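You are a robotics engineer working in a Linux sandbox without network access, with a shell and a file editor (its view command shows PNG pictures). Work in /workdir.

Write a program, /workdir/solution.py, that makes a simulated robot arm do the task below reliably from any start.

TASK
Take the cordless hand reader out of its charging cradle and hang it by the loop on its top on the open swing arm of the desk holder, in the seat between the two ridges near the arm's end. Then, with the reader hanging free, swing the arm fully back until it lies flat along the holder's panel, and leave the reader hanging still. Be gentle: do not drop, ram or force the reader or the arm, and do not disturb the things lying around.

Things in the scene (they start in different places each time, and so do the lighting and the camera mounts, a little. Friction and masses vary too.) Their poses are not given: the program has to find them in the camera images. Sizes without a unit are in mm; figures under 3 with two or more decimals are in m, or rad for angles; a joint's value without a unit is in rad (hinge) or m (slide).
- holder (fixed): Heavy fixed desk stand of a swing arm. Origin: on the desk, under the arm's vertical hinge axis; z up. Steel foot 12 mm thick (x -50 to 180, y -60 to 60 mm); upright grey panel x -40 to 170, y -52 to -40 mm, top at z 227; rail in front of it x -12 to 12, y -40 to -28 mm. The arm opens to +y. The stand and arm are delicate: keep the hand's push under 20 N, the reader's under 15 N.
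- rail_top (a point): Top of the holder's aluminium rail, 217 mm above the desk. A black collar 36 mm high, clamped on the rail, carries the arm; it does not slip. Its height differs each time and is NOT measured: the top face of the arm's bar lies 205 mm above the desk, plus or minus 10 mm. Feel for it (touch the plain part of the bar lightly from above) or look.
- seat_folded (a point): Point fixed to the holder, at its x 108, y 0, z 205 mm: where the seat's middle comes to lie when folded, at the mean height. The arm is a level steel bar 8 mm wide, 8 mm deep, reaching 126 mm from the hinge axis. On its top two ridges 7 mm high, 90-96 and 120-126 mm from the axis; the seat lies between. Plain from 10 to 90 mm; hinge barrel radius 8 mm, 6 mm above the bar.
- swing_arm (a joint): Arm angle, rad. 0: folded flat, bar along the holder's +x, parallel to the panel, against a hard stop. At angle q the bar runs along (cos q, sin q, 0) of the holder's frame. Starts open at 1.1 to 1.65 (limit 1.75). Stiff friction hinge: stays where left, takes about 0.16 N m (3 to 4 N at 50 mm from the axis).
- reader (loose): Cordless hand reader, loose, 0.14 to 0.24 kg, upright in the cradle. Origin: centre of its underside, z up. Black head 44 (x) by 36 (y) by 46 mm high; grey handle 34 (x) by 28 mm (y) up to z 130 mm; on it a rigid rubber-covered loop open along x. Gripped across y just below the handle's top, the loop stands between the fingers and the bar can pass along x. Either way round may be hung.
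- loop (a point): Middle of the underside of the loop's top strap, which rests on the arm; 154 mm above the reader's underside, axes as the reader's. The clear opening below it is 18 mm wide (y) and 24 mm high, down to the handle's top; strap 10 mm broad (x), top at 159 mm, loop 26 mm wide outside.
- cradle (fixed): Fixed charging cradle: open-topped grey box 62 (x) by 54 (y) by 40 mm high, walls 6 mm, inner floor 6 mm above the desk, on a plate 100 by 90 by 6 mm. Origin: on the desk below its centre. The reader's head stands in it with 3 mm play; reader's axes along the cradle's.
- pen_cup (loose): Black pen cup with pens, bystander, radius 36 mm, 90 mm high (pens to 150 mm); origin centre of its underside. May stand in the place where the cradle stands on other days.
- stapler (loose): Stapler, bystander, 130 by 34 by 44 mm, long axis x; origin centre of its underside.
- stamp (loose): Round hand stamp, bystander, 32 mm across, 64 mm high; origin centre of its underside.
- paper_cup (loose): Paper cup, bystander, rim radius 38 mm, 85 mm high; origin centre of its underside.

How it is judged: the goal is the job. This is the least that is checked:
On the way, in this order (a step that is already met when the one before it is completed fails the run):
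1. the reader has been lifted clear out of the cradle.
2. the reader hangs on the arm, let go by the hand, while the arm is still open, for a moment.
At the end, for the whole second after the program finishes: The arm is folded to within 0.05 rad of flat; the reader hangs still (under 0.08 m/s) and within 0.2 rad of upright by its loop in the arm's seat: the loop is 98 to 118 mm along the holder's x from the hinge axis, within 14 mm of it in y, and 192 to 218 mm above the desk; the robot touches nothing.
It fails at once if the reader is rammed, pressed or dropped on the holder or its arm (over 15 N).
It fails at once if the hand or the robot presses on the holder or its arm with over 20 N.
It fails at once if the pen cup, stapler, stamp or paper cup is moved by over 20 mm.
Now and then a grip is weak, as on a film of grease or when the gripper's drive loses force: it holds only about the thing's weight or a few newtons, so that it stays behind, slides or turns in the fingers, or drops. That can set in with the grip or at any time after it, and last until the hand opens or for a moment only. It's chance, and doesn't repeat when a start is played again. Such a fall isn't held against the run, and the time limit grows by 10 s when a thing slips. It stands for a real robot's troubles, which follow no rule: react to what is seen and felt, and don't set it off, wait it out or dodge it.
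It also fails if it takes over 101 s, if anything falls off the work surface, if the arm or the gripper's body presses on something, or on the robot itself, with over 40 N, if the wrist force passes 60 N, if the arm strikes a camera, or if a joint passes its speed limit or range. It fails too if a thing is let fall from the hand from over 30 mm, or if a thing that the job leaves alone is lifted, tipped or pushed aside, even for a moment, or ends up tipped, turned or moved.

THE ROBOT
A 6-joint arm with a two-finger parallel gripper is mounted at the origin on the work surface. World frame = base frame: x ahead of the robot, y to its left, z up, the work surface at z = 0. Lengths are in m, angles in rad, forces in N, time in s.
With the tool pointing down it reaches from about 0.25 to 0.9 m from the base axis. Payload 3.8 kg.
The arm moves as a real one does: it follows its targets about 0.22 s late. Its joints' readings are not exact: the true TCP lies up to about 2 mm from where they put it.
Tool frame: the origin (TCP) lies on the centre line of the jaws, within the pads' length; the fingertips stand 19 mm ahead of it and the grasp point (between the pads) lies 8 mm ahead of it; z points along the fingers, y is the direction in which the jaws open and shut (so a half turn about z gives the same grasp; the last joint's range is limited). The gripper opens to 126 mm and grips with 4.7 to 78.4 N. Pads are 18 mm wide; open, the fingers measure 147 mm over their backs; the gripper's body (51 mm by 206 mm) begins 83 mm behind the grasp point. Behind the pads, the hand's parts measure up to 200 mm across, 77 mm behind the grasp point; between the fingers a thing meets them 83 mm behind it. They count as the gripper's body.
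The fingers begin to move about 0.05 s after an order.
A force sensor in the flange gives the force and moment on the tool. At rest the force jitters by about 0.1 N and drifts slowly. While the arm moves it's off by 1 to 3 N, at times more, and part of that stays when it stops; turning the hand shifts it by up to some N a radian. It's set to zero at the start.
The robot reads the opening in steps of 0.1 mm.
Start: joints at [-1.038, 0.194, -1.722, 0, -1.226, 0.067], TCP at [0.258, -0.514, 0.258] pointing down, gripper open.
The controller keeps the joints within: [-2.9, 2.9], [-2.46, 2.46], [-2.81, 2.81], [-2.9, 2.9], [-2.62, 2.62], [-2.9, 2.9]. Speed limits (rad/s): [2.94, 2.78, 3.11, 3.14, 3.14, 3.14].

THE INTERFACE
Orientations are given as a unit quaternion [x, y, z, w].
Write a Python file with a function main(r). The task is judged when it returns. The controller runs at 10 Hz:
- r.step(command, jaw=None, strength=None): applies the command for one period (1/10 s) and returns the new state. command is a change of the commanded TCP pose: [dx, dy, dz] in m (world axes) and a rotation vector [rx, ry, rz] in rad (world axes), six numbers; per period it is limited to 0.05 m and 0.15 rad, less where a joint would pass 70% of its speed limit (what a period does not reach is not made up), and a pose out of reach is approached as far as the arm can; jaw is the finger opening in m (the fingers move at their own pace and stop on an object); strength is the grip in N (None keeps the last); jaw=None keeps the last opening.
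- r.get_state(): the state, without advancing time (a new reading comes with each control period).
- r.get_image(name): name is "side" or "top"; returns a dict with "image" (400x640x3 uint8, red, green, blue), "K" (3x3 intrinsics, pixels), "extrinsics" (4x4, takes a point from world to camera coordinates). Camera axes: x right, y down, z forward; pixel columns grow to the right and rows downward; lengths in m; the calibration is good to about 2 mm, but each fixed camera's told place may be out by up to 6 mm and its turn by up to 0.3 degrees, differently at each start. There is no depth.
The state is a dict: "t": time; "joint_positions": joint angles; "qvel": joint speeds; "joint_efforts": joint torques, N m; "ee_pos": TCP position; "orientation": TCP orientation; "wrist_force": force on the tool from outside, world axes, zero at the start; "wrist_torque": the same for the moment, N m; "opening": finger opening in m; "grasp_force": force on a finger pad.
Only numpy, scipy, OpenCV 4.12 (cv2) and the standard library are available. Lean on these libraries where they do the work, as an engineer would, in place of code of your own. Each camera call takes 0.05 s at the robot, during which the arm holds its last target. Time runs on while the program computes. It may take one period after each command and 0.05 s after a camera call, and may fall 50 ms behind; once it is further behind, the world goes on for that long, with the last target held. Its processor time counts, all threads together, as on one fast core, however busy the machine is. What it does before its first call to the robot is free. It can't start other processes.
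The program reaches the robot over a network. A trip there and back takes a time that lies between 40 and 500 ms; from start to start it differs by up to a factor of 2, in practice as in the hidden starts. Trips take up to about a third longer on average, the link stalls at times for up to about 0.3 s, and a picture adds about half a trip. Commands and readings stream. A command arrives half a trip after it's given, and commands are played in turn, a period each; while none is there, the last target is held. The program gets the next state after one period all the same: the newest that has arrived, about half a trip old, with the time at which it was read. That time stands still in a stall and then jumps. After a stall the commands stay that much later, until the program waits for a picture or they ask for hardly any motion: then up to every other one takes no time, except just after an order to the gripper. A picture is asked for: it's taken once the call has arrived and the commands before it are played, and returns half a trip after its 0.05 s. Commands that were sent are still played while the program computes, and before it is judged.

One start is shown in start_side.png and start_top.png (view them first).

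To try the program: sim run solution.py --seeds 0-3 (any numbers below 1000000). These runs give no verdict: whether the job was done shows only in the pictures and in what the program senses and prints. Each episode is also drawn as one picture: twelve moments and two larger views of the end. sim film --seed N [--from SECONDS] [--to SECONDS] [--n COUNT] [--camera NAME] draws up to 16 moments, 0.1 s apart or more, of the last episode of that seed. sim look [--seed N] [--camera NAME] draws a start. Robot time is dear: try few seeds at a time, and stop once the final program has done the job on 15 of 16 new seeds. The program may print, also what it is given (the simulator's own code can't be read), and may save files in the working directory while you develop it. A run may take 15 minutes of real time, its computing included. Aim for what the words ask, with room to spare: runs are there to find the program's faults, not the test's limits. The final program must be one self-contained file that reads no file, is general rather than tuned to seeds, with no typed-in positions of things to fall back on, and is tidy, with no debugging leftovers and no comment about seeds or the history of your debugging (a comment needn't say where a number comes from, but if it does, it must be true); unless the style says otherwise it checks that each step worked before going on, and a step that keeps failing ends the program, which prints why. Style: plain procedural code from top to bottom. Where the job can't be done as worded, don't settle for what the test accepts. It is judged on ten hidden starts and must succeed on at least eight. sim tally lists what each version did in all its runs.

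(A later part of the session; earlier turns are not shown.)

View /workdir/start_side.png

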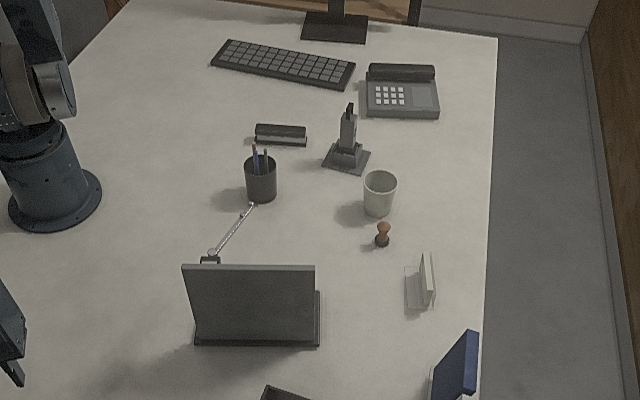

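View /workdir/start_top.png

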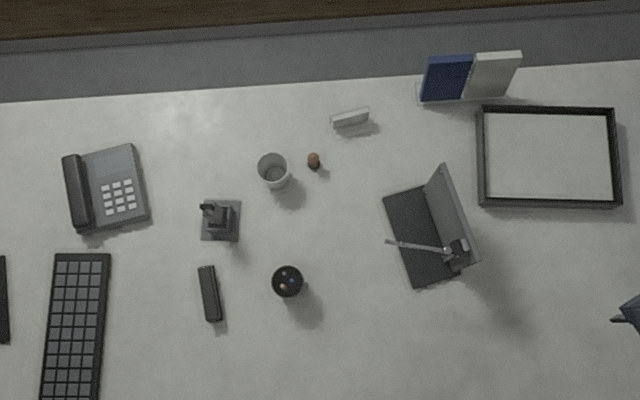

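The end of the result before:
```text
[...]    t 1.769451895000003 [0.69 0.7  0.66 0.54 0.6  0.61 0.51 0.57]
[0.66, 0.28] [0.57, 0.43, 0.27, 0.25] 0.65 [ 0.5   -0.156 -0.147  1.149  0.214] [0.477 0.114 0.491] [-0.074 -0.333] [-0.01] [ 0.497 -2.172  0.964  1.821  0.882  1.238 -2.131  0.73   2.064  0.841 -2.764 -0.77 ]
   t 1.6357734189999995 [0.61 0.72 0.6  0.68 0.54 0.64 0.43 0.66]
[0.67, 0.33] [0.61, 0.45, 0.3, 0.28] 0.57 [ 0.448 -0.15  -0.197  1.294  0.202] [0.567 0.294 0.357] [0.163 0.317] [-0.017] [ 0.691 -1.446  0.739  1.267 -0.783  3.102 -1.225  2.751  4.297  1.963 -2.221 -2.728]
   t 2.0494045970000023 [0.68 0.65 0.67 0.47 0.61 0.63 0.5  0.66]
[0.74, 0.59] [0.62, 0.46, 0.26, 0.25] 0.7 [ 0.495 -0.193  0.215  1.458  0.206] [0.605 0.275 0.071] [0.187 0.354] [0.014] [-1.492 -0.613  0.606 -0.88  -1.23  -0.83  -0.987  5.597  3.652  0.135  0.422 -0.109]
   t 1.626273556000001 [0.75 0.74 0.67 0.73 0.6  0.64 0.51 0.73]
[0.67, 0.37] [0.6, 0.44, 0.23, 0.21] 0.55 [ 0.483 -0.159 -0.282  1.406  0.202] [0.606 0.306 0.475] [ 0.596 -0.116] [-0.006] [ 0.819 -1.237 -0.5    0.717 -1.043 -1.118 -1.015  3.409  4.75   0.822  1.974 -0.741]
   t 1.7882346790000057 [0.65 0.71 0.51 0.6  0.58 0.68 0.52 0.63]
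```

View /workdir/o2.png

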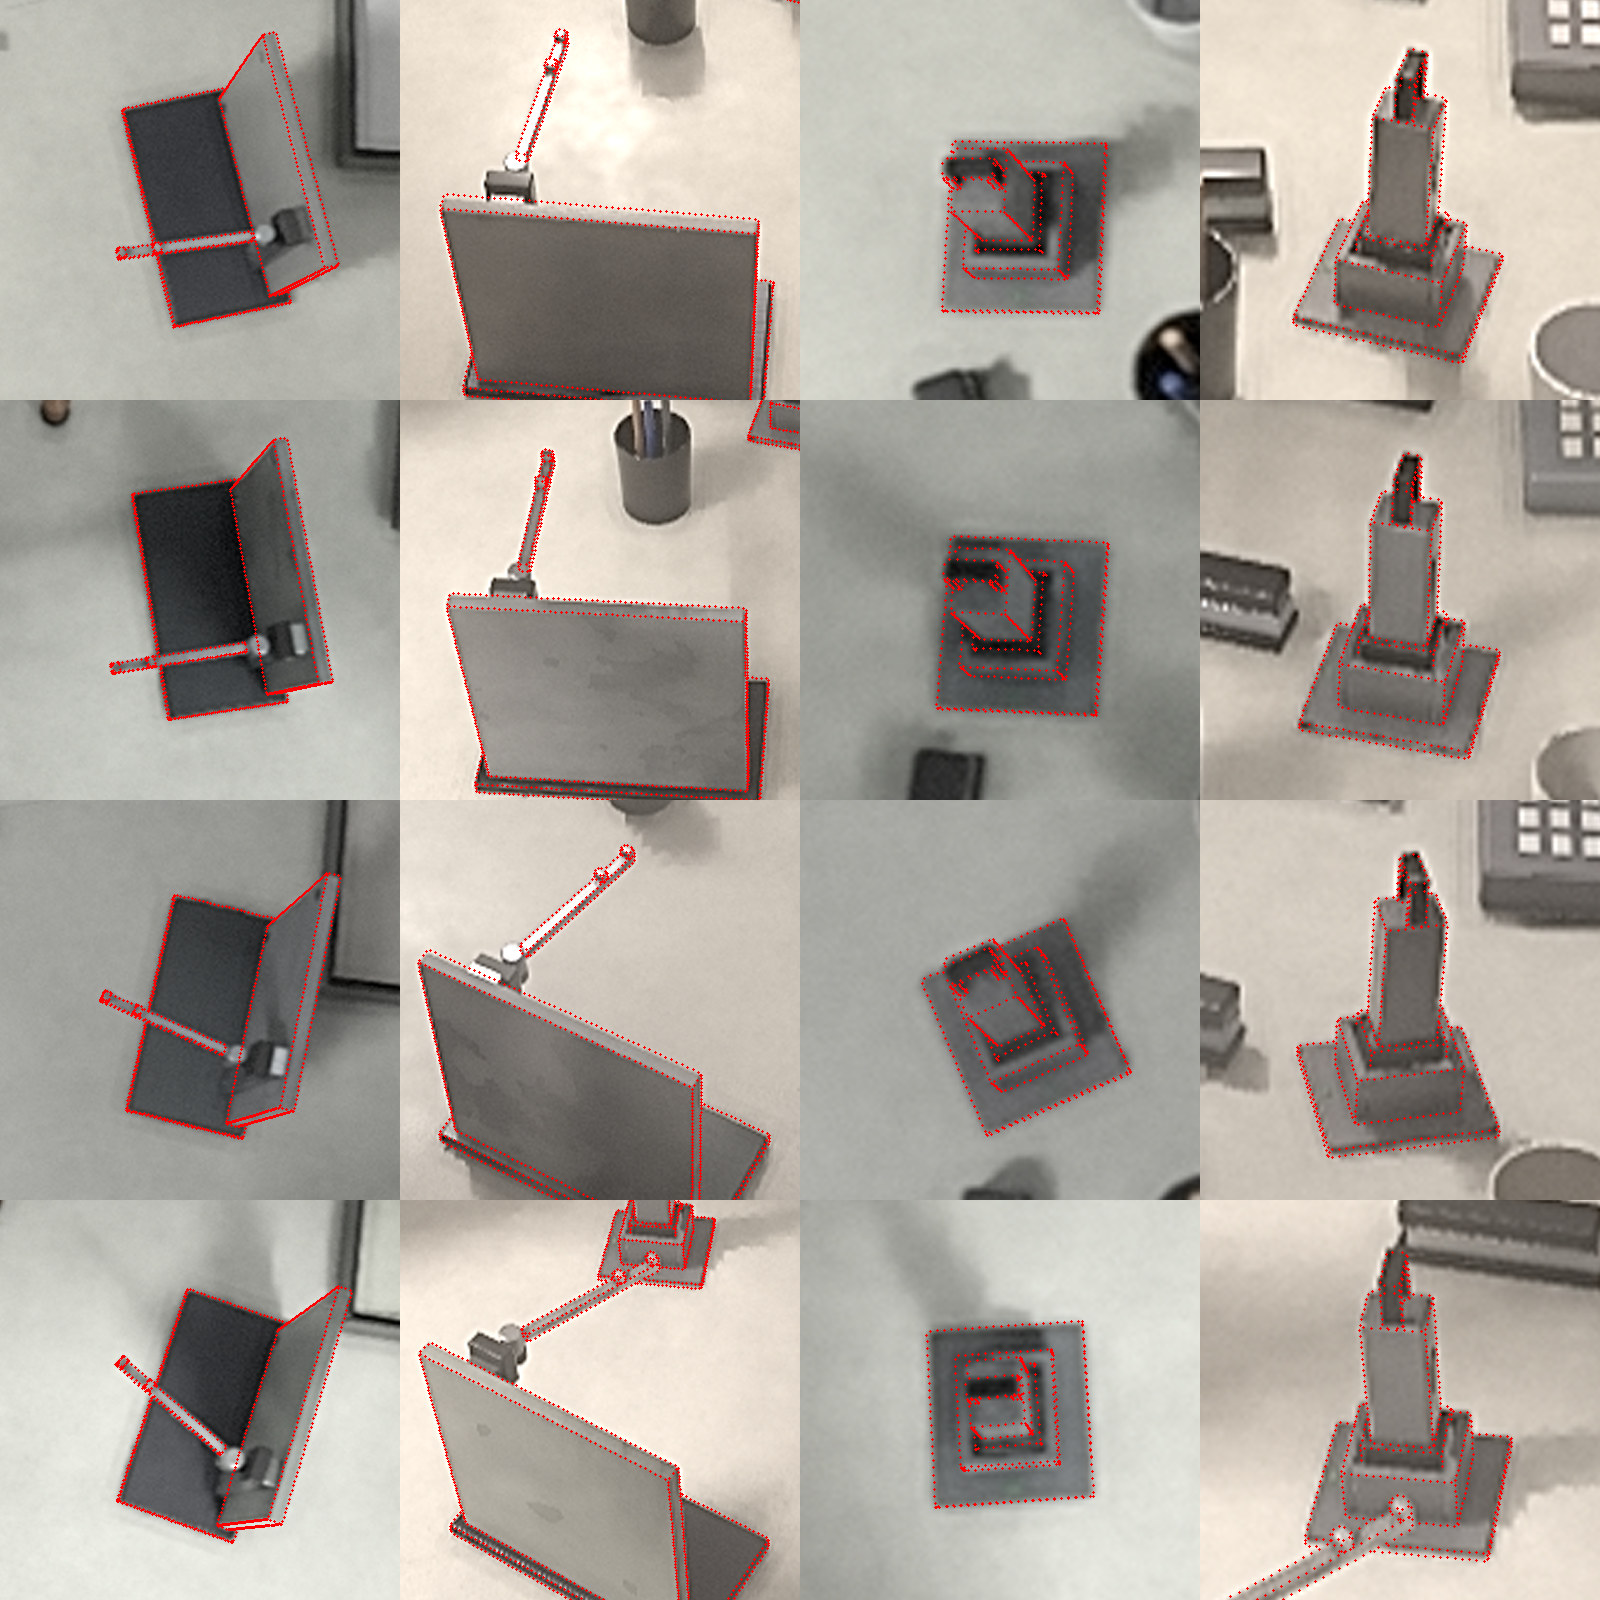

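```bash
cd /workdir; cat > mot.py <<'E'
TIP = 19 * MM
hand = {}

def tool_rotation(yaw):
    return Rotation.from_euler("xz", [np.pi, yaw])

def step(r, pos=None, yaw=None, jaw=None, strength=None):
    pos = hand["pos"] if pos is None else np.array(pos)
    yaw = hand["yaw"] if yaw is None else yaw
    s = r.step(np.r_[pos - hand["pos"], 0, 0, yaw - hand["yaw"]], jaw=jaw, strength=strength)
    hand.update(pos=pos, yaw=yaw)
    LOG.append(np.r_[s['t'],pos,s['ee_pos'],s['wrist_force'],s['opening'],s['grasp_force'],s['wrist_torque']])
    return s

def wait(r,n,**k):
    for _ in range(n): s=step(r,**k)
    return s

def move(r, pos, yaw=None, speed=0.2, jaw=None):
    p0, y0 = hand["pos"], hand["yaw"]
    yaw = y0 if yaw is None else yaw
    n = int(max(np.linalg.norm(pos - p0) / speed * 15, abs(yaw - y0) / 1.1 * 15, 3)) + 1
    for k in range(1, n + 1):
        u = k / n; u = u * u * (3 - 2 * u)
        step(r, p0 + u * (pos - p0), y0 + u * (yaw - y0), jaw=jaw)
LOG=[]
def show(a):
    for l in LOG[a:]: print('%.2f'%l[0],(l[1:4]*1e3).round(1),((l[4:7]-l[1:4])*1e3).round(2),l[7:10].round(1),'%.1f %.1f'%(l[10]*1e3,l[11]),l[12:].round(3))
E
cat > e1.py <<'E'
def touch(r,d,dist,v=0.0005,thr=2):
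    a=len(LOG); f0=wait(r,7)['wrist_force']
    for k in range(int(dist/v)):
        s=step(r,hand['pos']+d*v)
        if -(s['wrist_force']-f0)@d>thr: break
    b=len(LOG); wait(r,7); print('touch'); 
    for k in range(8): step(r,hand['pos']-d*v)
    wait(r,4)
    show(b-10)
def main(r):
    np.set_printoptions(precision=3,suppress=True,linewidth=250)
    s=r.get_state(); R=Rotation.from_quat(s['orientation']).as_matrix()
    hand.update(pos=s['ee_pos'].copy(),yaw=np.arctan2(R[1,0],R[0,0]))
    V,B=survey([make_view([r.get_image(n) for _ in range(2)]) for n in('top','side')])
    H,A=B[0][1],B[1][1]; hy=np.arctan2(H[1,0],H[0,0]); ay=np.arctan2(A[1,0],A[0,0])
    print('t',step(r)['t'])
    move(r,hand['pos']+[0,0,.03],jaw=0)
    move(r,apply(H,[-.065,-.046,.27]),hy)
    move(r,apply(H,[-.062,-.046,.219+TIP]),speed=.08)
    touch(r,H[:3,0],.025)
    cv2.imwrite('/workdir/g1.png',np.vstack([r.get_image(n)['image'][...,::-1] for n in('side','top')]))
    move(r,apply(H,[-.06,-.046,.26])); move(r,apply(H,[.08,-.046,.26]),jaw=.04);move(r,apply(H,[.08,-.043,.219+TIP]),speed=.08)
    wait(r,5); a=len(LOG); wait(r,12,jaw=0,strength=5); wait(r,5,jaw=.04); print('pinch'); show(a)
    move(r,apply(H,[.08,-.046,.27]));move(r,apply(A,[.05,0,.06]),ay-np.pi/2,jaw=0);move(r,apply(A,[.05,0,.008+TIP]),speed=.08)
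    touch(r,-UP,.02)
    cv2.imwrite('/workdir/g2.png',np.vstack([r.get_image(n)['image'][...,::-1] for n in('side','top')]))
    print(H,A)
E
cat vis.py mot.py e1.py > x1.py; sim run x1.py --seeds 0; python3 -c "
import cv2,numpy as np
cv2.imwrite('z.png',cv2.resize(np.hstack([cv2.imread('g1.png'),cv2.imread('g2.png')]),None,fx=1.5,fy=1.5))"
```

View /workdir/z.png

```text
seed 0: ran (23.38 s, 0.73 s of it while the program computed)
  peaks (forces smoothed over 0.04 s; joint_speed as a share of its limit): {'wrist_N': 24.54, 'joint_speed': 0.14}
  printed:
    [0.65, 0.39] [0.62, 0.5, 0.26, 0.23] 0.64 [ 0.482 -0.198 -0.296  1.55   0.213] [0.478 0.156 0.436] [ 0.247 -0.216] [0.007] [ 0.255 -2.212  1.179  0.907  0.79   0.659 -2.314  2.799  3.837  2.382 -1.623 -1.264]
    t 1.5583
    touch
    7.56 [ 417.4 -226.9  238. ] [-1.27 -0.36  1.08] [-3.8 -0.5 -0.3] 0.5 0.0 [-0.014  0.14   0.035]
    7.66 [ 417.9 -227.   238. ] [-1.26 -0.34  1.09] [-3.8 -0.3 -0.3] 0.5 0.0 [-0.017  0.138  0.01 ]
    7.76 [ 418.4 -227.2  238. ] [-1.09 -0.05  1.1 ] [-3.8 -0.2 -0.4] 0.5 0.0 [-0.007  0.133  0.026]
    7.86 [ 418.8 -227.3  238. ] [-1.05  0.03  1.1 ] [-3.8 -0.5 -0.1] 0.5 0.0 [-0.018  0.12   0.024]
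    7.96 [ 419.3 -227.5  238. ] [-1.07 -0.02  1.1 ] [-4.  -0.5 -0.2] 0.5 0.0 [-0.024  0.15   0.03 ]
    8.06 [ 419.8 -227.6  238. ] [-1.1  -0.07  1.1 ] [-3.8 -0.4 -0.3] 0.5 0.0 [-0.007  0.143  0.018]
    8.16 [ 420.3 -227.8  238. ] [-1.13 -0.12  1.1 ] [-4.  -0.5 -0.1] 0.5 0.0 [-0.005  0.135  0.034]
    8.26 [ 420.7 -227.9  238. ] [-1.16 -0.18  1.1 ] [-3.8 -0.6  0.1] 0.5 0.0 [-0.03   0.158  0.029]
    8.36 [ 421.2 -228.   238. ] [-1.18 -0.23  1.1 ] [-4.3 -1.   0.2] 0.5 0.0 [-0.013  0.151  0.026]
    8.46 [ 421.7 -228.2  238. ] [-1.35 -0.22  1.05] [-9.   1.8  3.6] 0.5 2.6 [0.458 1.153 0.006]
    8.56 [ 421.7 -228.2  238. ] [-1.3  -0.26  0.8 ] [-13.4   2.6   6.1] 0.5 4.9 [ 0.596  2.113 -0.017]
    8.66 [ 421.7 -228.2  238. ] [-1.24 -0.3   0.58] [-18.8   4.    9. ] 0.5 7.6 [ 0.951  3.199 -0.045]
    8.76 [ 421.7 -228.2  238. ] [-1.22 -0.32  0.39] [-21.3   4.9  10.8] 0.5 9.0 [ 1.064  3.769 -0.048]
    8.86 [ 421.7 -228.2  238. ] [-1.19 -0.33  0.36] [-23.4   5.7  12.7] 0.5 10.2 [ 1.276  4.199 -0.057]
    8.96 [ 421.7 -228.2  238. ] [-1.19 -0.33  0.35] [-23.4   5.9  13.1] 0.5 10.3 [ 1.283  4.236 -0.049]
    9.06 [ 421.7 -228.2  238. ] [-1.19 -0.33  0.35] [-23.7   6.   13.2] 0.5 10.3 [ 1.298  4.246 -0.045]
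    9.16 [ 421.7 -228.2  238. ] [-1.19 -0.33  0.35] [-23.6   6.   13.4] 0.5 10.3 [ 1.294  4.252 -0.052]
    9.26 [ 421.2 -228.   238. ] [-0.72 -0.48  0.35] [-23.9   5.9  13.4] 0.5 10.3 [ 1.292  4.264 -0.051]
    9.36 [ 420.7 -227.9  238. ] [-0.23 -0.63  0.35] [-23.8   6.   13.3] 0.5 10.3 [ 1.299  4.248 -0.063]
    9.46 [ 420.3 -227.8  238. ] [ 0.24 -0.77  0.35] [-23.7   6.   13.4] 0.5 10.3 [ 1.309  4.26  -0.044]
    9.56 [ 419.8 -227.6  238. ] [ 0.72 -0.92  0.35] [-23.6   6.1  13.5] 0.5 10.3 [ 1.301  4.26  -0.049]
    9.66 [ 419.3 -227.5  238. ] [ 1.2  -1.06  0.35] [-23.7   5.8  13.3] 0.5 10.3 [ 1.302  4.254 -0.048]
    9.76 [ 418.8 -227.3  238. ] [ 1.68 -1.21  0.35] [-23.8   5.8  13.4] 0.5 10.3 [ 1.299  4.247 -0.049]
    9.86 [ 418.4 -227.2  238. ] [ 2.16 -1.36  0.35] [-24.    5.9  13.3] 0.5 10.3 [ 1.292  4.254 -0.054]
    9.96 [ 417.9 -227.   238. ] [ 2.63 -1.5   0.35] [-23.7   5.8  13.5] 0.5 10.3 [ 1.314  4.246 -0.047]
    10.06 [ 417.9 -227.   238. ] [ 2.63 -1.5   0.35] [-23.5   6.1  13.5] 0.5 10.3 [ 1.301  4.255 -0.037]
    10.16 [ 417.9 -227.   238. ] [ 2.63 -1.5   0.35] [-23.7   5.9  13.5] 0.5 10.3 [ 1.307  4.238 -0.049]
    10.26 [ 417.9 -227.   238. ] [ 2.63 -1.5   0.35] [-23.9   5.9  13.4] 0.5 10.3 [ 1.297  4.255 -0.061]
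    10.36 [ 417.9 -227.   238. ] [ 2.63 -1.5   0.35] [-23.7   5.7  13.5] 0.5 10.3 [ 1.293  4.251 -0.053]
    pinch
    13.35 [ 546. -263.  238.] [ 0.53 -0.74  1.67] [-4.1 -0.9  0.3] 40.0 0.0 [-0.026  0.137  0.04 ]
    13.45 [ 546. -263.  238.] [ 0.45 -0.7   1.5 ] [-4.5 -0.6  0.3] 35.1 0.0 [-0.036  0.149  0.015]
    13.55 [ 546. -263.  238.] [ 0.31 -1.1   1.43] [ -8.6 -12.6  -1.4] 19.5 5.3 [-2.321  1.005 -0.011]
    13.65 [ 546. -263.  238.] [ 0.27 -1.19  1.42] [ -7.3 -10.2  -0.6] 19.4 5.0 [-2.048  0.835 -0.014]
    13.75 [ 546. -263.  238.] [ 0.27 -1.19  1.42] [ -7.4 -10.4  -0.6] 19.4 5.0 [-2.039  0.838 -0.018]
    13.85 [ 546. -263.  238.] [ 0.27 -1.19  1.42] [ -7.2 -10.4  -0.6] 19.4 5.0 [-2.053  0.83  -0.009]
    13.95 [ 546. -263.  238.] [ 0.27 -1.19  1.42] [ -7.3 -10.3  -0.5] 19.4 5.0 [-2.069  0.833 -0.007]
    14.05 [ 546. -263.  238.] [ 0.27 -1.19  1.42] [ -7.4 -10.3  -0.6] 19.4 5.0 [-2.054  0.822 -0.021]
    14.15 [ 546. -263.  238.] [ 0.27 -1.19  1.42] [ -7.3 -10.2  -0.5] 19.4 5.0 [-2.046  0.831 -0.015]
    14.25 [ 546. -263.  238.] [ 0.27 -1.2   1.42] [ -7.3 -10.4  -0.4] 19.4 5.0 [-2.053  0.843 -0.012]
    14.35 [ 546. -263.  238.] [ 0.27 -1.19  1.42] [ -7.2 -10.5  -0.4] 19.4 5.0 [-2.067  0.816 -0.002]
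    14.45 [ 546. -263.  238.] [ 0.27 -1.19  1.42] [ -7.4 -10.5  -0.5] 19.4 5.0 [-2.065  0.835 -0.013]
    14.55 [ 546. -263.  238.] [ 0.27 -1.19  1.42] [ -7.3 -10.4  -0.5] 19.4 5.0 [-2.06   0.829 -0.005]
    14.65 [ 546. -263.  238.] [ 0.31 -1.08  1.41] [-4.3 -1.9 -0.1] 24.3 0.0 [-0.108  0.163  0.031]
    14.75 [ 546. -263.  238.] [ 0.32 -1.05  1.4 ] [-4.1 -0.9 -0.2] 37.6 0.0 [-0.026  0.141  0.027]
    14.85 [ 546. -263.  238.] [ 0.32 -1.04  1.41] [-4.  -1.  -0.1] 39.6 0.0 [-0.026  0.136  0.032]
    14.95 [ 546. -263.  238.] [ 0.32 -1.04  1.4 ] [-4.1 -0.8 -0.3] 40.0 0.0 [-0.023  0.14   0.032]
    touch
    18.85 [ 497.6 -151.   234. ] [ 0.38 -0.54  2.64] [-3.9 -0.8  0.1] 0.5 0.0 [-0.017  0.126  0.012]
    18.95 [ 497.6 -151.   233.5] [ 0.38 -0.54  2.64] [-3.6 -0.8 -0.1] 0.5 0.0 [-0.035  0.121  0.03 ]
    19.05 [ 497.6 -151.   233. ] [ 0.38 -0.54  2.65] [-3.4 -1.1  0.1] 0.5 0.0 [-0.042  0.133  0.021]
    19.15 [ 497.6 -151.   232.5] [ 0.38 -0.54  2.65] [-3.4 -0.9  0.2] 0.5 0.0 [-0.022  0.127  0.028]
    19.25 [ 497.6 -151.   232. ] [ 0.39 -0.54  2.65] [-3.8 -0.5  0.2] 0.5 0.0 [-0.017  0.126  0.033]
    19.35 [ 497.6 -151.   231.5] [ 0.39 -0.54  2.65] [-4.  -0.7 -0.2] 0.5 0.0 [-0.033  0.14   0.03 ]
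    19.45 [ 497.6 -151.   231. ] [ 0.38 -0.54  2.65] [-4.  -0.6  0.2] 0.5 0.0 [-0.018  0.137  0.032]
    19.55 [ 497.6 -151.   230.5] [ 0.38 -0.54  2.65] [-3.7 -0.5 -0. ] 0.5 0.0 [0.    0.126 0.033]
    19.65 [ 497.6 -151.   230. ] [ 0.38 -0.54  2.65] [-3.7 -0.3  0.5] 0.5 0.0 [0.003 0.125 0.047]
    19.75 [ 497.6 -151.   229.5] [ 0.42 -0.55  2.83] [-4.5  0.1  4.9] 0.5 2.3 [0.122 0.293 0.029]
    19.85 [ 497.6 -151.   229.5] [ 0.47 -0.56  2.71] [-5.7  0.7  8. ] 0.5 3.8 [0.236 0.566 0.017]
    19.95 [ 497.6 -151.   229.5] [ 0.51 -0.57  2.58] [-6.7  1.1 11.8] 0.5 5.6 [0.321 0.764 0.02 ]
    20.05 [ 497.6 -151.   229.5] [ 0.6  -0.59  2.53] [-7.   1.2 13. ] 0.5 6.4 [0.331 0.847 0.006]
    20.15 [ 497.6 -151.   229.5] [ 0.65 -0.61  2.5 ] [-6.8  1.1 13.9] 0.5 6.6 [ 0.315  0.88  -0.002]
    20.25 [ 497.6 -151.   229.5] [ 0.67 -0.61  2.5 ] [-7.1  1.3 14. ] 0.5 6.8 [ 0.289  0.907 -0.006]
    20.35 [ 497.6 -151.   229.5] [ 0.68 -0.62  2.49] [-7.1  1.2 14. ] 0.5 6.8 [ 0.294  0.909 -0.004]
    20.45 [ 497.6 -151.   229.5] [ 0.69 -0.62  2.49] [-7.1  1.2 14.1] 0.5 6.8 [ 0.292  0.894 -0.005]
    20.55 [ 497.6 -151.   230. ] [ 0.69 -0.61  1.99] [-7.2  1.1 14. ] 0.5 6.8 [ 0.281  0.907 -0.011]
    20.65 [ 497.6 -151.   230.5] [ 0.69 -0.62  1.49] [-7.1  1.3 14.2] 0.5 6.8 [0.278 0.893 0.003]
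    20.75 [ 497.6 -151.   231. ] [ 0.69 -0.61  0.99] [-7.   1.1 14.2] 0.5 6.8 [ 0.294  0.909 -0.018]
    20.85 [ 497.6 -151.   231.5] [ 0.69 -0.62  0.49] [-7.2  1.1 14.2] 0.5 6.8 [0.293 0.905 0.001]
    20.95 [ 497.6 -151.   232. ] [ 0.69 -0.62 -0.01] [-7.   1.3 14.2] 0.5 6.8 [0.299 0.902 0.017]
    21.05 [ 497.6 -151.   232.5] [ 0.69 -0.62 -0.51] [-7.1  1.2 14.2] 0.5 6.8 [ 0.297  0.914 -0.015]
    21.15 [ 497.6 -151.   233. ] [ 0.69 -0.62 -1.01] [-7.   1.3 14. ] 0.5 6.8 [ 0.275  0.903 -0.001]
    21.25 [ 497.6 -151.   233.5] [ 0.69 -0.62 -1.51] [-7.1  1.2 13.9] 0.5 6.8 [ 0.288  0.912 -0.002]
    21.35 [ 497.6 -151.   233.5] [ 0.69 -0.62 -1.51] [-7.1  1.1 14. ] 0.5 6.8 [ 0.279  0.899 -0.005]
    21.45 [ 497.6 -151.   233.5] [ 0.69 -0.62 -1.51] [-6.9  1.1 14.1] 0.5 6.8 [ 0.304  0.9   -0.008]
    21.55 [ 497.6 -151.   233.5] [ 0.69 -0.62 -1.51] [-7.3  1.4 14.1] 0.5 6.8 [ 0.288  0.916 -0.002]
    21.65 [ 497.6 -151.   233.5] [ 0.69 -0.62 -1.51] [-7.   1.4 14.1] 0.5 6.8 [ 0.288  0.903 -0.004]
    [[ 0.956  0.292  0.     0.482]
     [-0.292  0.956  0.    -0.198]
     [ 0.     0.     1.     0.   ]
     [ 0.     0.     0.     1.   ]] [[ 0.311 -0.95   0.     0.482]
     [ 0.95   0.311  0.    -0.198]
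     [ 0.     0.     1.     0.213]
     [ 0.     0.     0.     1.   ]]
seed 0 drawn, picture: /workdir/pics/film_17_0.png
1 run
```

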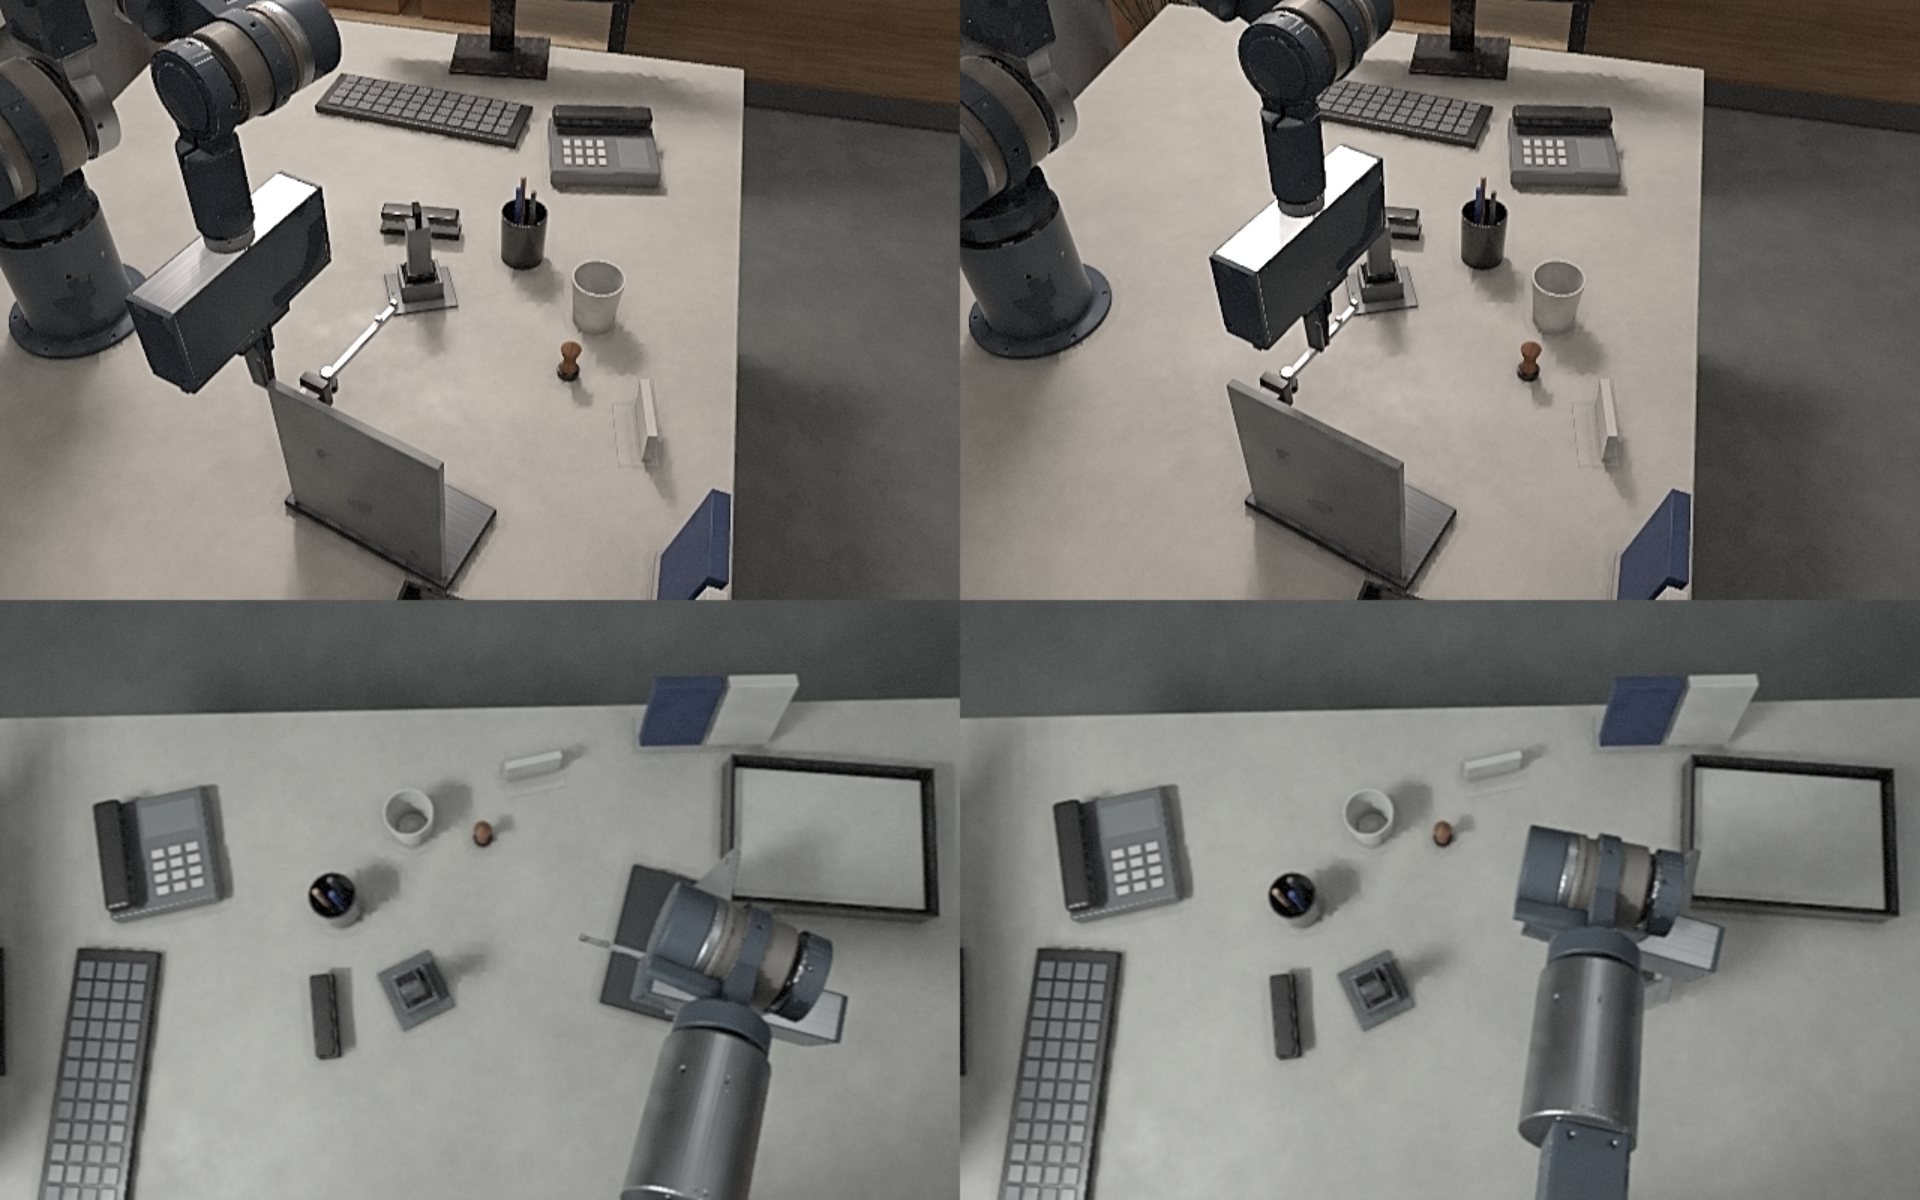

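```bash
cd /workdir; cat > e2.py <<'E'
def main(r):
    np.set_printoptions(precision=3,suppress=True,linewidth=250)
    s=r.get_state(); R=Rotation.from_quat(s['orientation']).as_matrix()
    hand.update(pos=s['ee_pos'].copy(),yaw=np.arctan2(R[1,0],R[0,0]))
    move(r,np.array([.5,-.1,.33]),0,speed=.35); wait(r,10)
    for d in np.eye(3)[::-1]:
        for sg,v,n in((-1,.0003,12),(1,.0005,14),(-1,.0002,14)):
            for k in range(n): step(r,hand['pos']+sg*v*d)
            wait(r,7)
    np.save('/workdir/log.npy',np.array(LOG))
E
cat vis.py mot.py e2.py > x1.py; sim run x1.py --seeds 0; python3 -c "
import numpy as np
np.set_printoptions(precision=2,suppress=True,linewidth=200)
L=np.load('log.npy');L=L[L[:,0]>1.9]
for l in L[::2]: print('%.1f'%l[0],(l[1:4]-[.5,-.1,.33])*1e3,(l[4:7]-[.5,-.1,.33])*1e3,l[7:10])"
```

```text
seed 0: ran (22.75 s)
  peaks (forces smoothed over 0.04 s; joint_speed as a share of its limit): {'wrist_N': 0.81, 'joint_speed': 0.24}
seed 0 drawn, picture: /workdir/pics/film_18_0.png
1 run
1.9 [-1.59 -2.72 -0.48] [-28.27 -44.09  -5.25] [-3.56 -0.88 -0.6 ]
2.1 [0. 0. 0.] [-11.31 -14.45  -0.32] [-5.32 -0.66 -0.55]
2.4 [0. 0. 0.] [-2.06 -2.87  1.1 ] [-4.73 -1.92 -0.49]
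2.5 [0. 0. 0.] [-0.54 -1.39  0.76] [-5.16 -2.1  -0.57]
2.8 [0. 0. 0.] [ 0.04 -1.07  1.05] [-5.3  -1.98 -0.46]
3.0 [0. 0. 0.] [ 0.25 -0.78  1.07] [-5.05 -1.96 -0.34]
3.1 [ 0.   0.  -0.3] [ 0.33 -0.66  1.08] [-4.81 -2.05 -0.8 ]
3.4 [ 0.   0.  -0.9] [ 0.35 -0.64  1.06] [-4.89 -2.04 -0.16]
3.5 [ 0.   0.  -1.5] [ 0.36 -0.64  0.94] [-4.99 -1.99 -0.25]
3.8 [ 0.   0.  -2.1] [ 0.36 -0.64  0.79] [-5.03 -1.86 -0.64]
4.0 [ 0.   0.  -2.7] [ 0.37 -0.64  0.65] [-5.14 -1.88 -0.37]
4.2 [ 0.   0.  -3.3] [ 1.2  -0.74  0.51] [-5.16 -1.67 -0.12]
4.3 [ 0.   0.  -3.6] [ 0.56 -0.66 -1.3 ] [-5.14 -2.07 -0.59]
4.5 [ 0.   0.  -3.6] [ 0.38 -0.64 -2.21] [-4.96 -1.73 -0.08]
4.8 [ 0.   0.  -3.6] [ 0.39 -0.64 -2.39] [-5.1  -2.03  0.06]
5.0 [ 0.   0.  -3.6] [ 0.37 -0.64 -2.46] [-5.07 -1.74 -0.22]
5.2 [ 0.   0.  -2.6] [ 0.37 -0.64 -2.48] [-5.26 -1.83 -0.21]
5.3 [ 0.   0.  -1.6] [ 0.37 -0.64 -2.48] [-5.04 -1.66  0.15]
5.5 [ 0.   0.  -0.6] [ 0.37 -0.64 -2.48] [-5.11 -2.    0.09]
5.8 [0.  0.  0.4] [ 0.37 -0.64 -2.48] [-5.13 -1.91 -0.27]
6.0 [0.  0.  1.4] [-0.22 -0.56 -1.29] [-4.6  -1.94 -0.27]
6.2 [0.  0.  2.4] [ 0.41 -0.64  0.59] [-4.85 -1.52 -0.55]
6.3 [0.  0.  3.4] [ 0.4  -0.64  1.49] [-4.85 -1.43 -0.33]
6.5 [0.  0.  3.4] [ 0.42 -0.64  2.56] [-5.12 -1.84 -0.39]
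6.8 [0.  0.  3.4] [ 0.42 -0.64  4.25] [-4.91 -1.29 -0.17]
7.0 [0.  0.  3.4] [ 0.36 -0.64  4.44] [-5.28 -1.28 -0.38]
7.2 [0.  0.  3.2] [ 0.35 -0.63  4.44] [-5.34 -1.4  -0.68]
7.3 [0.  0.  2.8] [ 0.35 -0.64  4.44] [-5.1  -1.1  -0.37]
7.5 [0.  0.  2.4] [ 0.35 -0.63  4.44] [-5.28 -1.36 -0.38]
7.8 [0. 0. 2.] [ 0.35 -0.64  4.44] [-5.26 -1.34 -0.67]
8.0 [0.  0.  1.6] [ 0.35 -0.64  4.44] [-5.07 -1.28 -0.55]
8.2 [0.  0.  1.2] [ 0.35 -0.64  4.44] [-5.14 -1.17 -0.45]
8.3 [0.  0.  0.8] [ 1.06 -0.72  4.44] [-5.27 -1.93  0.05]
8.6 [0.  0.  0.6] [ 0.58 -0.66  3.21] [-5.1  -1.56 -0.29]
8.8 [0.  0.  0.6] [ 0.36 -0.64  2.54] [-5.05 -1.7  -0.26]
8.9 [0.  0.  0.6] [ 0.36 -0.64  2.41] [-5.22 -1.62 -0.01]
9.2 [0.  0.  0.6] [ 0.34 -0.64  2.35] [-5.08 -1.85 -0.08]
9.3 [ 0.  -0.6  0.6] [ 0.34 -0.63  2.33] [-4.99 -1.86 -0.09]
9.6 [ 0.  -1.2  0.6] [ 0.34 -0.63  2.34] [-5.08 -1.75 -0.05]
9.8 [ 0.  -1.8  0.6] [ 0.35 -0.63  2.34] [-5.27 -2.09 -0.05]
9.9 [ 0.  -2.4  0.6] [ 0.38 -0.64  1.55] [-5.06 -1.98  0.44]
10.2 [ 0.  -3.   0.6] [ 0.37 -0.77  1.19] [-5.   -1.7   0.22]
10.3 [ 0.  -3.6  0.6] [ 0.01 -2.56  1.13] [-5.01 -2.08  0.06]
10.6 [ 0.  -3.6  0.6] [-0.23 -3.73  0.99] [-4.94 -1.36  0.06]
10.8 [ 0.  -3.6  0.6] [-0.31 -4.12  0.92] [-5.17 -1.39  0.1 ]
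10.9 [ 0.  -3.6  0.6] [-0.31 -4.15  0.92] [-4.97 -1.44  0.19]
11.2 [ 0.  -3.1  0.6] [-0.31 -4.14  0.92] [-4.94 -1.45 -0.04]
11.3 [ 0.  -2.1  0.6] [-0.28 -4.15  0.96] [-5.19 -1.37 -0.1 ]
11.6 [ 0.  -1.1  0.6] [ 0.24 -4.22  1.56] [-4.82 -1.29 -0.08]
11.8 [ 0.  -0.1  0.6] [ 0.24 -4.22  1.56] [-4.88 -1.75 -0.06]
11.9 [0.  0.9 0.6] [ 0.48 -3.07  1.56] [-4.32 -1.8  -0.37]
12.2 [0.  1.9 0.6] [ 0.94 -0.81  1.56] [-4.64 -1.93 -0.24]
12.3 [0.  2.9 0.6] [1.21 0.57 1.56] [-5.1  -1.59 -0.1 ]
12.6 [0.  3.4 0.6] [1.42 1.59 1.56] [-4.95 -1.73  0.1 ]
12.8 [0.  3.4 0.6] [1.44 2.43 1.83] [-5.14 -1.73  0.09]
12.9 [0.  3.4 0.6] [0.58 2.71 1.85] [-4.89 -1.96 -0.09]
13.2 [0.  3.4 0.6] [0.44 2.73 1.78] [-4.47 -2.   -0.  ]
13.3 [0.  3.  0.6] [0.38 2.74 1.71] [-4.76 -2.04  0.13]
13.6 [0.  2.6 0.6] [0.38 2.74 1.7 ] [-4.8  -2.04 -0.01]
13.8 [0.  2.2 0.6] [0.38 2.74 1.7 ] [-5.02 -2.03  0.06]
13.9 [0.  1.8 0.6] [0.38 2.74 1.7 ] [-5.14 -1.88  0.07]
14.2 [0.  1.4 0.6] [0.38 2.74 1.7 ] [-5.05 -1.7   0.05]
14.3 [0.  1.  0.6] [0.37 2.68 1.71] [-4.94 -1.84  0.1 ]
14.6 [0.  0.6 0.6] [0.08 1.19 1.7 ] [-5.16 -1.9   0.03]
14.8 [0.  0.6 0.6] [-0.1   0.31  1.7 ] [-5.12 -1.87 -0.31]
14.9 [0.  0.6 0.6] [-0.15  0.03  1.7 ] [-4.97 -1.74 -0.4 ]
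15.2 [0.  0.6 0.6] [-0.15  0.02  1.71] [-5.18 -1.74 -0.31]
15.3 [-0.3  0.6  0.6] [-0.16  0.02  1.7 ] [-4.96 -1.88 -0.06]
15.6 [-0.9  0.6  0.6] [-0.16  0.02  1.7 ] [-4.94 -1.95 -0.38]
15.8 [-1.5  0.6  0.6] [-0.16  0.02  1.71] [-4.81 -1.87 -0.39]
15.9 [-2.1  0.6  0.6] [-0.16  0.02  1.7 ] [-4.83 -1.61 -0.2 ]
16.1 [-2.7  0.6  0.6] [-0.16  0.02  1.7 ] [-4.94 -1.78 -0.29]
16.4 [-3.3  0.6  0.6] [-0.74 -0.39  1.59] [-5.23 -1.86  0.05]
16.6 [-3.6  0.6  0.6] [-2.39 -0.32  1.69] [-4.75 -1.34 -0.2 ]
16.8 [-3.6  0.6  0.6] [-3.05 -0.24  1.8 ] [-4.99 -1.3  -0.31]
16.9 [-3.6  0.6  0.6] [-3.23 -0.21  1.72] [-4.65 -1.7  -0.32]
17.1 [-3.6  0.6  0.6] [-3.27 -0.21  1.7 ] [-4.92 -1.85 -0.38]
17.4 [-2.6  0.6  0.6] [-3.28 -0.21  1.7 ] [-4.63 -1.66 -0.43]
17.6 [-1.6  0.6  0.6] [-3.28 -0.21  1.7 ] [-4.59 -1.63 -0.42]
17.8 [-0.6  0.6  0.6] [-3.28 -0.21  1.7 ] [-4.73 -1.66 -0.44]
17.9 [0.4 0.6 0.6] [-2.97 -0.24  1.95] [-4.88 -1.41  0.17]
18.1 [1.4 0.6 0.6] [-0.46 -0.56  2.11] [-4.79 -1.64 -0.06]
18.4 [2.4 0.6 0.6] [ 0.85 -0.72  1.61] [-5.08 -2.08 -0.28]
18.6 [3.4 0.6 0.6] [ 1.99 -0.86  1.68] [-5.09 -1.77  0.27]
18.8 [3.4 0.6 0.6] [ 3.01 -0.98  1.69] [-5.36 -1.78 -0.18]
18.9 [3.4 0.6 0.6] [ 3.63 -0.43  1.67] [-4.87 -1.9  -0.29]
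19.1 [3.4 0.6 0.6] [ 3.76 -0.01  1.7 ] [-4.68 -2.04 -0.17]
19.4 [3.2 0.6 0.6] [3.78 0.01 1.72] [-4.93 -1.93 -0.18]
19.6 [2.8 0.6 0.6] [3.78 0.01 1.72] [-4.99 -2.04 -0.37]
19.8 [2.4 0.6 0.6] [3.78 0.01 1.72] [-4.93 -2.02 -0.26]
19.9 [2.  0.6 0.6] [3.78 0.01 1.72] [-5.   -1.99 -0.07]
20.1 [1.6 0.6 0.6] [3.78 0.01 1.72] [-4.7  -2.1  -0.07]
20.4 [1.2 0.6 0.6] [3.78 0.01 1.72] [-4.83 -1.87 -0.15]
20.6 [0.8 0.6 0.6] [2.47 0.17 0.98] [-4.6  -1.92 -0.33]
20.8 [0.6 0.6 0.6] [1.65 0.27 1.7 ] [-4.58 -1.67  0.  ]
20.9 [0.6 0.6 0.6] [1.19 0.33 1.74] [-4.78 -1.51 -0.1 ]
21.1 [0.6 0.6 0.6] [1.08 0.34 1.7 ] [-4.7  -1.51 -0.2 ]
21.4 [0.6 0.6 0.6] [1.06 0.34 1.7 ] [-4.84 -1.71 -0.14]
```

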